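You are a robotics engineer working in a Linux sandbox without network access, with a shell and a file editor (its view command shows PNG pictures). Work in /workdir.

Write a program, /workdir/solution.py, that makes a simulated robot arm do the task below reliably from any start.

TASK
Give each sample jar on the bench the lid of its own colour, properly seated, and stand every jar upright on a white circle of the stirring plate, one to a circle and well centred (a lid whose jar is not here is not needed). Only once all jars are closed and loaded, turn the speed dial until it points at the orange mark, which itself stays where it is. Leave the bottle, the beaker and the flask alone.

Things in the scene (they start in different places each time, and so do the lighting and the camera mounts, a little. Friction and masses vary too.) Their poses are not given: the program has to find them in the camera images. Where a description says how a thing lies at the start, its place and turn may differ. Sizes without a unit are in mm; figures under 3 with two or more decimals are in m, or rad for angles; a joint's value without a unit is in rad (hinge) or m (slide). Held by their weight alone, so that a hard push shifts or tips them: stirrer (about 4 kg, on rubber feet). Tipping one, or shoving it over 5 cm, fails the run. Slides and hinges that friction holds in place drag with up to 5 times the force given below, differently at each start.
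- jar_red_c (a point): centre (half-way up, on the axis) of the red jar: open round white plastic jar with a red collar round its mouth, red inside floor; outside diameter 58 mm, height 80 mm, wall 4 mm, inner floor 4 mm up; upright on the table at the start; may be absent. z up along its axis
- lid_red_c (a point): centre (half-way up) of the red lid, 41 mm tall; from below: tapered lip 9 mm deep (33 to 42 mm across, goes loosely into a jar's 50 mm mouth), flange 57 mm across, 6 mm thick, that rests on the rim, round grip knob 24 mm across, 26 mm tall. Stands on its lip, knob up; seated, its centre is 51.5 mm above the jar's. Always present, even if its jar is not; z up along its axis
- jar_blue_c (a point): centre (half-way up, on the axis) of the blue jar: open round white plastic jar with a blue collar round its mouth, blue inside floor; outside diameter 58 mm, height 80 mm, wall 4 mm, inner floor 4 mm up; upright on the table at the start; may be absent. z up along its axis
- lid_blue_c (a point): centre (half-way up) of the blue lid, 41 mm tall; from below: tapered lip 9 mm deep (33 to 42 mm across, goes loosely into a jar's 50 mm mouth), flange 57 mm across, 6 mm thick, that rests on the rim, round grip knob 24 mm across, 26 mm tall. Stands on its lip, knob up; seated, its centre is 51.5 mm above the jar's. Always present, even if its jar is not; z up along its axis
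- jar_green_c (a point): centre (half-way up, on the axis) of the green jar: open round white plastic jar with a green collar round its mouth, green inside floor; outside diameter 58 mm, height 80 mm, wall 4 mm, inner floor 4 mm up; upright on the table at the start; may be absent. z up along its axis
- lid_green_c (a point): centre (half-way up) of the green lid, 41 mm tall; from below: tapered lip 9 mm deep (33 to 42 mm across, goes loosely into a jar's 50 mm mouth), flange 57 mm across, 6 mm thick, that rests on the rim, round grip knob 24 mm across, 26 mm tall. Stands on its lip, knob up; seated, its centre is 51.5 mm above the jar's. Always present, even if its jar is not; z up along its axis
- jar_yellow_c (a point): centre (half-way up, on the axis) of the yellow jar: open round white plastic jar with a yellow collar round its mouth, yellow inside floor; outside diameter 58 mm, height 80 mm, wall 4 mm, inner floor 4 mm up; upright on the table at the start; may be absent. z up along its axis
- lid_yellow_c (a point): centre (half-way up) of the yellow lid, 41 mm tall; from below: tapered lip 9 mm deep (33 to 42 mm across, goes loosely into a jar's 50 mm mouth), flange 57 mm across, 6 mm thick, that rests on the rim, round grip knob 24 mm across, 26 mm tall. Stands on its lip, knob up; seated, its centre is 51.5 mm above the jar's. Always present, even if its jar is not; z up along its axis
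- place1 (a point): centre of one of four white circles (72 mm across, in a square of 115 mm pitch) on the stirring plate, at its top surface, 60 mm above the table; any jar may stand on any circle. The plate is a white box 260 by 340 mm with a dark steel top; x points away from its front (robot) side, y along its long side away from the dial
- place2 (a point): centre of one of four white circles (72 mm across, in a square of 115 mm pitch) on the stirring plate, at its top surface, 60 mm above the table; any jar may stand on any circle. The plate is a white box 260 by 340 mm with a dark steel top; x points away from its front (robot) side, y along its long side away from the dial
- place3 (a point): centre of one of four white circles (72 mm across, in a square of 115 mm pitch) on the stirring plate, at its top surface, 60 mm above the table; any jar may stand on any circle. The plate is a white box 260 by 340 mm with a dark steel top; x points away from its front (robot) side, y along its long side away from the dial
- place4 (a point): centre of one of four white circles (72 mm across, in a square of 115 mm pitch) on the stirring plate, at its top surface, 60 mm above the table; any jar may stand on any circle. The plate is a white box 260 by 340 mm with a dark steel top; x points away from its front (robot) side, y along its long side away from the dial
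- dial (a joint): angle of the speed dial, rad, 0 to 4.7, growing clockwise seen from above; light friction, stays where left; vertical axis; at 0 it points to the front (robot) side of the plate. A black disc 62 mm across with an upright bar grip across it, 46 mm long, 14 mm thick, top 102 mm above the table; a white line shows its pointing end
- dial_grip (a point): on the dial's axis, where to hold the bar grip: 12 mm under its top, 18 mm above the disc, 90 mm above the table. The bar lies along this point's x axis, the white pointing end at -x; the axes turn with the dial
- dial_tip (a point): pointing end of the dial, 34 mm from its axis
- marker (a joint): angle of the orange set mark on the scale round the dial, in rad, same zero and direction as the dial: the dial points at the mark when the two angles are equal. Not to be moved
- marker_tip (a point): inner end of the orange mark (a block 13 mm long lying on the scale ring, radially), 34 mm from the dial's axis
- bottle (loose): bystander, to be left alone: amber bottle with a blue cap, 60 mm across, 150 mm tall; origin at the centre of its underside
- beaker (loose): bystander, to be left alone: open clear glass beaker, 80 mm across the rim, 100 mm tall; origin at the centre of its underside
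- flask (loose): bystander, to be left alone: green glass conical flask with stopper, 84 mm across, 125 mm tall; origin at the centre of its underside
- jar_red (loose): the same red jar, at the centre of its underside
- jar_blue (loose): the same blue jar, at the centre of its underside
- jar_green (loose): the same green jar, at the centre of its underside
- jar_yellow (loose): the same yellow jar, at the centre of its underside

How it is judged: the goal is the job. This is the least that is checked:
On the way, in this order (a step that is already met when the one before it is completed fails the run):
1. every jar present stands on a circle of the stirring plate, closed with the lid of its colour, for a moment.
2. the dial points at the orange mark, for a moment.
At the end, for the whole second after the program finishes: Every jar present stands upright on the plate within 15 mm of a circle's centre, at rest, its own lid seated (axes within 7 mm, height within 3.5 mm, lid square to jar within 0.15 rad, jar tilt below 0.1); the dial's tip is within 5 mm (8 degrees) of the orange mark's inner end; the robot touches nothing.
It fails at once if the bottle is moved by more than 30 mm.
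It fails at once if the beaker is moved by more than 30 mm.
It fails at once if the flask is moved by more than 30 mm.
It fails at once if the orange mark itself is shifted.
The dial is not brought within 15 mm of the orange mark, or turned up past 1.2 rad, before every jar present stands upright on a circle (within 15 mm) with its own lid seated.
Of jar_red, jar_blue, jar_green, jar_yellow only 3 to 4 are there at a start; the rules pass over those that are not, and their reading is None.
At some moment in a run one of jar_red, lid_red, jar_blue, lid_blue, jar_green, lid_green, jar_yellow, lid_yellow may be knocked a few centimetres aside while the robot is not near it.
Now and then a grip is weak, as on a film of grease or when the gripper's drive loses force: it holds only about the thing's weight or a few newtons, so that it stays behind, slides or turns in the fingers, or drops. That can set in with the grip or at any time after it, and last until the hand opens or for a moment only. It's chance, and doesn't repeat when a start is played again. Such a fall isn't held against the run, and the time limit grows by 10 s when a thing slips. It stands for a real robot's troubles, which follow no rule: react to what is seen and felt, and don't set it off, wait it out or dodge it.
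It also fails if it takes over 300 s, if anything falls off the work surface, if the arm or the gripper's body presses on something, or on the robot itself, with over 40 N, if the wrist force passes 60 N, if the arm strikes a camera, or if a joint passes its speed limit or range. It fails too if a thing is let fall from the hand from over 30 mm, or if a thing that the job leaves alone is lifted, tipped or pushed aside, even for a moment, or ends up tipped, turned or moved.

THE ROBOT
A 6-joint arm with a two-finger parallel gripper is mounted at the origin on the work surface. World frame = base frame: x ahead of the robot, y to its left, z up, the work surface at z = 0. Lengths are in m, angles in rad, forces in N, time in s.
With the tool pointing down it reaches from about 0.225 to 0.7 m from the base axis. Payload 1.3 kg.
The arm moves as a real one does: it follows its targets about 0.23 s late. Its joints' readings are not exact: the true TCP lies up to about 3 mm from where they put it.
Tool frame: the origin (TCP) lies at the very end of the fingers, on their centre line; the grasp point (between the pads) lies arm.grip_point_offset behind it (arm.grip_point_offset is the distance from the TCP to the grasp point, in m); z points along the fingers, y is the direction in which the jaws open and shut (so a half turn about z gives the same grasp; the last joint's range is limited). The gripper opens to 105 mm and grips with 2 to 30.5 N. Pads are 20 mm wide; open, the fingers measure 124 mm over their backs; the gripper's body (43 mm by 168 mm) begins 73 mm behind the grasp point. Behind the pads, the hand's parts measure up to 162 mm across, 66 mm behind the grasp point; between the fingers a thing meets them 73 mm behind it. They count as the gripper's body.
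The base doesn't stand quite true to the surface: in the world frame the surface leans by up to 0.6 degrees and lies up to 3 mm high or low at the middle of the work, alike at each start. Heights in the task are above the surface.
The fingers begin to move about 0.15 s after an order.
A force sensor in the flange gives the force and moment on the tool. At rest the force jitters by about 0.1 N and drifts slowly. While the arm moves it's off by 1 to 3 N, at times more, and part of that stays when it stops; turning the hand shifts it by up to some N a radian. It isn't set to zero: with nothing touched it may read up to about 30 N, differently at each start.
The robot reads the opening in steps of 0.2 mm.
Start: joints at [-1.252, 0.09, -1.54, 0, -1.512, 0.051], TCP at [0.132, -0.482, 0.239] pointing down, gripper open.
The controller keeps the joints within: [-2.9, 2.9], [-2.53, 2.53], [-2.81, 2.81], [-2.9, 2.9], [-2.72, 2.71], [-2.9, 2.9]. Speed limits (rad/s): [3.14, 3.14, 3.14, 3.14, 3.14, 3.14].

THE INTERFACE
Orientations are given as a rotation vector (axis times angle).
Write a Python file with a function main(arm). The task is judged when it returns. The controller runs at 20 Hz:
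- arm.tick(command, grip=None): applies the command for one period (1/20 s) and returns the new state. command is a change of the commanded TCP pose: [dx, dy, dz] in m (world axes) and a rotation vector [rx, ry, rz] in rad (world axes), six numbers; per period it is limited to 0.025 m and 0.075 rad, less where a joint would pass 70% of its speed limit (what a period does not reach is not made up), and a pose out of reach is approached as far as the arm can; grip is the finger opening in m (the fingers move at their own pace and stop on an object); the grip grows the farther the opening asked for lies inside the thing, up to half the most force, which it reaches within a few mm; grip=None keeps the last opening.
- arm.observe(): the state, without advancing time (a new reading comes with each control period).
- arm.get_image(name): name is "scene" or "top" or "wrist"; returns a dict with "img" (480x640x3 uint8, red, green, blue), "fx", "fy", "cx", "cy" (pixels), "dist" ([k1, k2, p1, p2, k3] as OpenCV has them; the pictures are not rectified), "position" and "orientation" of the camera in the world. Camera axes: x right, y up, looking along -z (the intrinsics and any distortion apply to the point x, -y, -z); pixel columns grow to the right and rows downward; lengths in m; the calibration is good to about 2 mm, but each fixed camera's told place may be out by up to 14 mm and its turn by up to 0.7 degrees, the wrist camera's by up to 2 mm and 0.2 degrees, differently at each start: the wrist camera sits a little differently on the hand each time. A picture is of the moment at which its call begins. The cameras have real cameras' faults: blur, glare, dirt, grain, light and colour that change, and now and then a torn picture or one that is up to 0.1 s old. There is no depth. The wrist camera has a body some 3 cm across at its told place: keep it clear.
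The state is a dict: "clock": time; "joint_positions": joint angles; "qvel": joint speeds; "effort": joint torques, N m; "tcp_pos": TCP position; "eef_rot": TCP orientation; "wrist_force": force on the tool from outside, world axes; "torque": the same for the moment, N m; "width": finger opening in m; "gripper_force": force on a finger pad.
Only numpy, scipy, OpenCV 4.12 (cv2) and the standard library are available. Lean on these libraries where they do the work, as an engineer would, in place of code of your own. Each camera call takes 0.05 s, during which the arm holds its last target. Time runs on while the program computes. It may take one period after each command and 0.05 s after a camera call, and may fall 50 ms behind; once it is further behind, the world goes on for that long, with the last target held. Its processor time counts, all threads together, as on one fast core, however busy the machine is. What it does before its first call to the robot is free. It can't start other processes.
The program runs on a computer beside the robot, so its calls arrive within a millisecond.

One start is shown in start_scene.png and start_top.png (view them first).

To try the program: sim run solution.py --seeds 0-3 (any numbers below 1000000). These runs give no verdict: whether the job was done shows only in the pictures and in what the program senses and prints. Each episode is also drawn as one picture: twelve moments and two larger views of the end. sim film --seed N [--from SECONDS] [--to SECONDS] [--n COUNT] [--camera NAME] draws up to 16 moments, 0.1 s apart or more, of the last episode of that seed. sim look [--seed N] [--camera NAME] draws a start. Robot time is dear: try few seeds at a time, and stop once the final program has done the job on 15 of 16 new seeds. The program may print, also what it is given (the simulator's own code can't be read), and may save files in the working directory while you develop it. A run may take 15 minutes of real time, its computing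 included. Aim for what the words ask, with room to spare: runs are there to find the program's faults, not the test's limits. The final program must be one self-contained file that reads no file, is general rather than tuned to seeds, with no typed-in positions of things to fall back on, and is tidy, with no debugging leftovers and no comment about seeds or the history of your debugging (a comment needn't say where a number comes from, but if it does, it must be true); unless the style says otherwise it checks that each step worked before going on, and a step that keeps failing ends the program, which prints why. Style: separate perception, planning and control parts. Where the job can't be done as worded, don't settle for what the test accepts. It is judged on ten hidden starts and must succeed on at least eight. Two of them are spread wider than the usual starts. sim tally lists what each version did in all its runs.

View /workdir/start_scene.png

View /workdir/start_top.png

```bash
cd /workdir; ls -la; sim --help; sim run --help; nproc; python3 -c "import cv2,scipy,sys;print(cv2.__version__,scipy.__version__,sys.version)"
```

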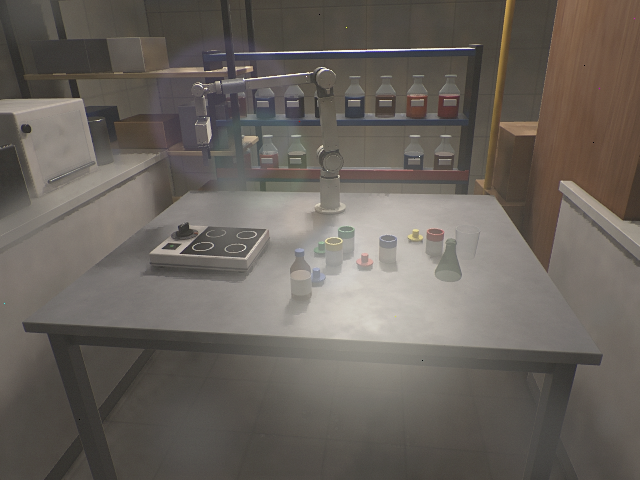

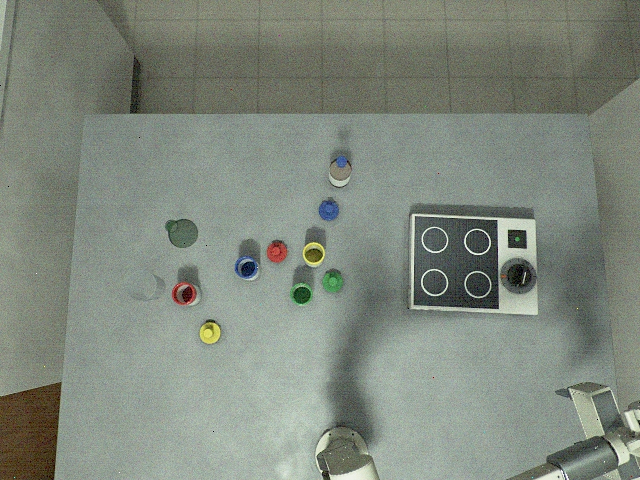

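```text
total 1020
drwxr-xr-x  3 agent agent   4096 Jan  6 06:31 .
drwxr-xr-x 23 root  root    4096 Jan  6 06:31 ..
drwxr-xr-x  2 agent agent   4096 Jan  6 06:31 pics
-rw-r--r--  1 agent agent 378740 Jan  1  1970 start_scene.png
-rw-r--r--  1 agent agent 647874 Jan  1  1970 start_top.png
usage: sim [-h] {run,look,film,tally} ...

positional arguments:
  {run,look,film,tally}

options:
  -h, --help            show this help message and exit
usage: sim run [-h] [--seeds SEEDS] [--film] program

positional arguments:
  program

options:
  -h, --help     show this help message and exit
  --seeds SEEDS
  --film
4
4.12.0 1.16.1 3.13.15 (main, Aug  5 2026, 12:25:43) [GCC 15.3.0]
```

```bash
cd /workdir; sim look --help; sim film --help; for s in 1 2 3 4 5 6; do sim look --seed $s --camera top; done; sim look --seed 1 --camera wrist; ls pics
```

```text
usage: sim look [-h] [--seed SEED] [--camera CAMERA]

options:
  -h, --help       show this help message and exit
  --seed SEED
  --camera CAMERA
usage: sim film [-h] [--seed SEED] [--from START] [--to STOP] [--n N]
                [--camera CAMERA]

options:
  -h, --help       show this help message and exit
  --seed SEED
  --from START
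  --to STOP
  --n N
  --camera CAMERA
picture: /workdir/pics/look_1.png
picture: /workdir/pics/look_2.png
picture: /workdir/pics/look_3.png
picture: /workdir/pics/look_4.png
picture: /workdir/pics/look_5.png
picture: /workdir/pics/look_6.png
picture: /workdir/pics/look_7.png
look_1.png
look_2.png
look_3.png
look_4.png
look_5.png
look_6.png
look_7.png
```

```bash
cd /workdir; python3 -c "
import cv2,numpy as np
im=[cv2.imread(f'pics/look_{i}.png') for i in range(1,8)]
print([i.shape for i in im])
cv2.imwrite('m.png',np.vstack([np.hstack(im[0:3]),np.hstack(im[3:6])]))"
```

View /workdir/m.png

View /workdir/pics/look_7.png

```text
[(480, 640, 3), (480, 640, 3), (480, 640, 3), (480, 640, 3), (480, 640, 3), (480, 640, 3), (480, 640, 3)]
```

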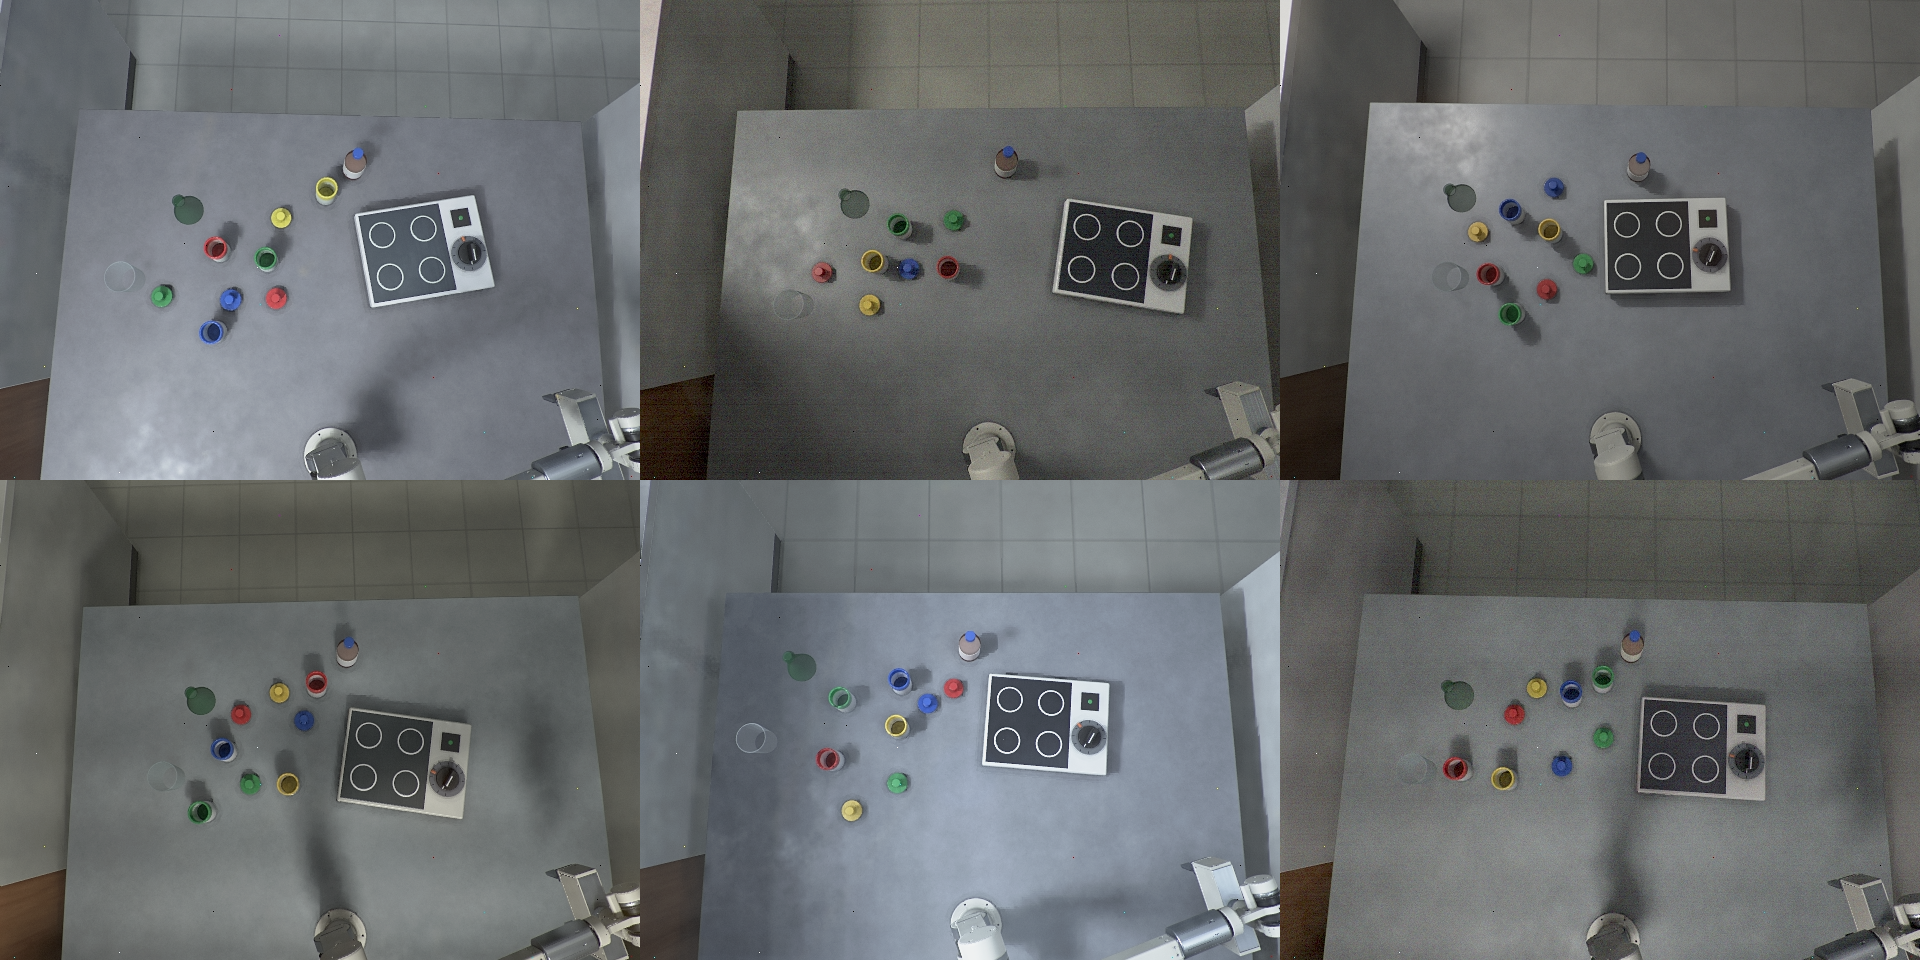

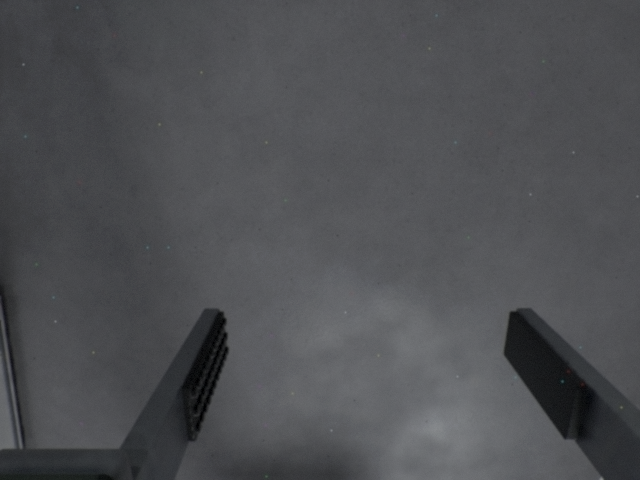

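```bash
cd /workdir; mkdir -p d; cat > probe.py <<'E'
import numpy as np, pickle, time, os
from scipy.spatial.transform import Rotation as R
def main(arm):
    np.set_printoptions(precision=4,suppress=True)
    s=arm.observe(); print(s, arm.grip_point_offset, [a for a in dir(arm) if a[0]!='_'])
    log=[];ims=[]
    for n in ['top','scene','wrist']:
        for k in range(4):
            c=arm.get_image(n); ims.append((n,c,arm.observe()))
        print(n,{k:v for k,v in c.items() if k!='img'})
    p=np.array(s['tcp_pos']); r=R.from_rotvec(s['eef_rot'])
    print(r.as_matrix())
    def go(P,Rr,v=0.015,g=None):
        nonlocal p,r
        P=np.array(P); dr=(Rr*r.inv()).as_rotvec()
        n=int(max(np.linalg.norm(P-p)/v,np.linalg.norm(dr)/0.05,1)*1.5)+1
        u=np.linspace(0,1,n+1);u=u*u*(3-2*u)
        for d in np.diff(u):
            st=arm.tick(np.r_[(P-p)*d,dr*d],g); log.append(st)
        p=P;r=Rr
        for i in range(14): log.append(arm.tick(np.zeros(6),g))
        print(log[-1]['clock'],P,np.array(log[-1]['tcp_pos'])-P,log[-1]['joint_positions'],log[-1]['wrist_force'])
        for k in range(2):
            c=arm.get_image('wrist'); ims.append(('wrist',c,arm.observe()))
    def down(y): return R.from_euler('z',y)*R.from_euler('x',np.pi)
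    y0=np.arctan2(r.as_matrix()[1,0],r.as_matrix()[0,0]); print('yaw',y0)
    y1=np.round(y0/np.pi+0.4)*np.pi
    go([.3,-.35,.25],down(y0+.4))
    go([.42,-.3,.2],down(y1))
    go([.42,-.15,.25],down(y1))
    go([.42,0.05,.25],down(y1))
    go([.42,0.25,.25],down(y1))
    go([.35,0.4,.25],down(y1))
    go([.42,0.25,.18],down(y1),g=.04)
    go([.42,0.25,.18],down(y1+1.2),g=.0)
    go([.55,0.1,.18],down(y1-1.2),g=.105)
    for n in ['top','scene']:
        c=arm.get_image(n); ims.append((n,c,arm.observe()))
    pickle.dump((log,ims),open('d/probe%d.pkl'%len(os.listdir('d')),'wb'))
E
sim run probe.py --seeds 1
```

```text
seed 1: ran (21.86 s, 0.06 s of it while the program computed)
  peaks (forces smoothed over 0.04 s; joint_speed as a share of its limit): {'wrist_N': 0.69, 'joint_speed': 0.31}
  printed:
    {'clock': 0.0, 'joint_positions': array([-1.2525,  0.091 , -1.5419,  0.0001, -1.5115,  0.0505]), 'qvel': array([-0.0002,  0.0005, -0.0012, -0.0005,  0.0021,  0.0019]), 'effort': array([  0.0542, -11.6742,   8.2849,  -0.3588,   0.0405,   0.0301]), 'tcp_pos': array([ 0.1321, -0.4815,  0.2372]), 'eef_rot': array([-2.4968,  1.904 ,  0.0035]), 'wrist_force': array([  2.5902, -17.5286,  -7.8194]), 'torque': array([ 0.0498, -0.0094,  0.0521]), 'gripper_force': 0.0, 'width': 0.10512} 0.0115 ['Unreachable', 'get_image', 'grip_point_offset', 'observe', 'tick']
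    top {'fx': 463.7066666666666, 'fy': 463.8733333333333, 'cx': 321.42, 'cy': 239.59333333333333, 'dist': array([ 0.0087, -0.0566, -0.0003,  0.0001,  0.0376]), 'position': array([0.3506, 0.0608, 1.2851]), 'orientation': array([ 0.1175, -0.136 , -1.5515])}
    scene {'fx': 460.74666666666667, 'fy': 460.88666666666666, 'cx': 322.03999999999996, 'cy': 240.0533333333333, 'dist': array([0., 0., 0., 0., 0.]), 'position': array([1.9009, 0.1961, 0.7056]), 'orientation': array([0.8235, 0.9367, 1.4849])}
    wrist {'fx': 432.4, 'fy': 432.2, 'cx': 320.5, 'cy': 239.9, 'dist': array([-0.028 ,  0.0185,  0.    ,  0.    ,  0.    ]), 'position': array([ 0.1726, -0.5548,  0.382 ]), 'orientation': array([-0.0606,  0.4565, -2.8396])}
    [[ 0.2646 -0.9644 -0.0008]
     [-0.9644 -0.2646  0.0026]
     [-0.0027  0.     -1.    ]]
    yaw -1.3030176332241927
    2.4 [ 0.3  -0.35  0.25] [-0.0002 -0.0005  0.0009] [-0.8086 -0.031  -1.6373  0.0001 -1.5334  0.095 ] [  3.8419 -15.2157  -8.215 ]
    4.6 [ 0.42 -0.3   0.2 ] [ 0.0001 -0.0007  0.0014] [-0.5733  0.1497 -1.5546  0.0015 -1.435  -0.5731] [  4.0963 -10.4305  -8.2639]
    6.2 [ 0.42 -0.15  0.25] [ 0.0002 -0.0008  0.0012] [-0.2889 -0.0768 -1.6806  0.0015 -1.5353 -0.2885] [  4.0269 -10.0254  -7.8673]
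    8.05 [0.42 0.05 0.25] [-0.0001 -0.001   0.0013] [ 0.1763 -0.1496 -1.7476 -0.0005 -1.5414  0.1767] [  5.0384 -10.7743  -7.3102]
    9.9 [0.42 0.25 0.25] [ 0.0003 -0.0009  0.0013] [ 0.5876  0.0515 -1.5534 -0.0016 -1.534   0.588 ] [  4.0628 -10.4324  -7.5371]
    11.55 [0.35 0.4  0.25] [ 0.0004 -0.0009  0.0013] [ 0.8989  0.1821 -1.4122 -0.0022 -1.5455  0.8994] [  5.5376 -10.7687  -7.6463]
    13.25 [0.42 0.25 0.18] [ 0.0002 -0.0004  0.0014] [ 0.5887  0.075  -1.6784 -0.0019 -1.3858  0.5885] [ 4.6983 -9.8828 -7.3333]
    15.85 [0.42 0.25 0.18] [ 0.0002 -0.0007  0.0012] [ 0.5863  0.0746 -1.679   0.0016 -1.3853 -0.6139] [-1.1209 -6.2845 -7.9189]
    20.3 [0.55 0.1  0.18] [ 0.0002 -0.0006  0.0013] [ 0.2252  0.2884 -1.4381 -0.0027 -1.4147  1.4255] [  2.7876 -16.839   -8.4466]
seed 1 drawn, picture: /workdir/pics/film_1_1.png
1 run
```

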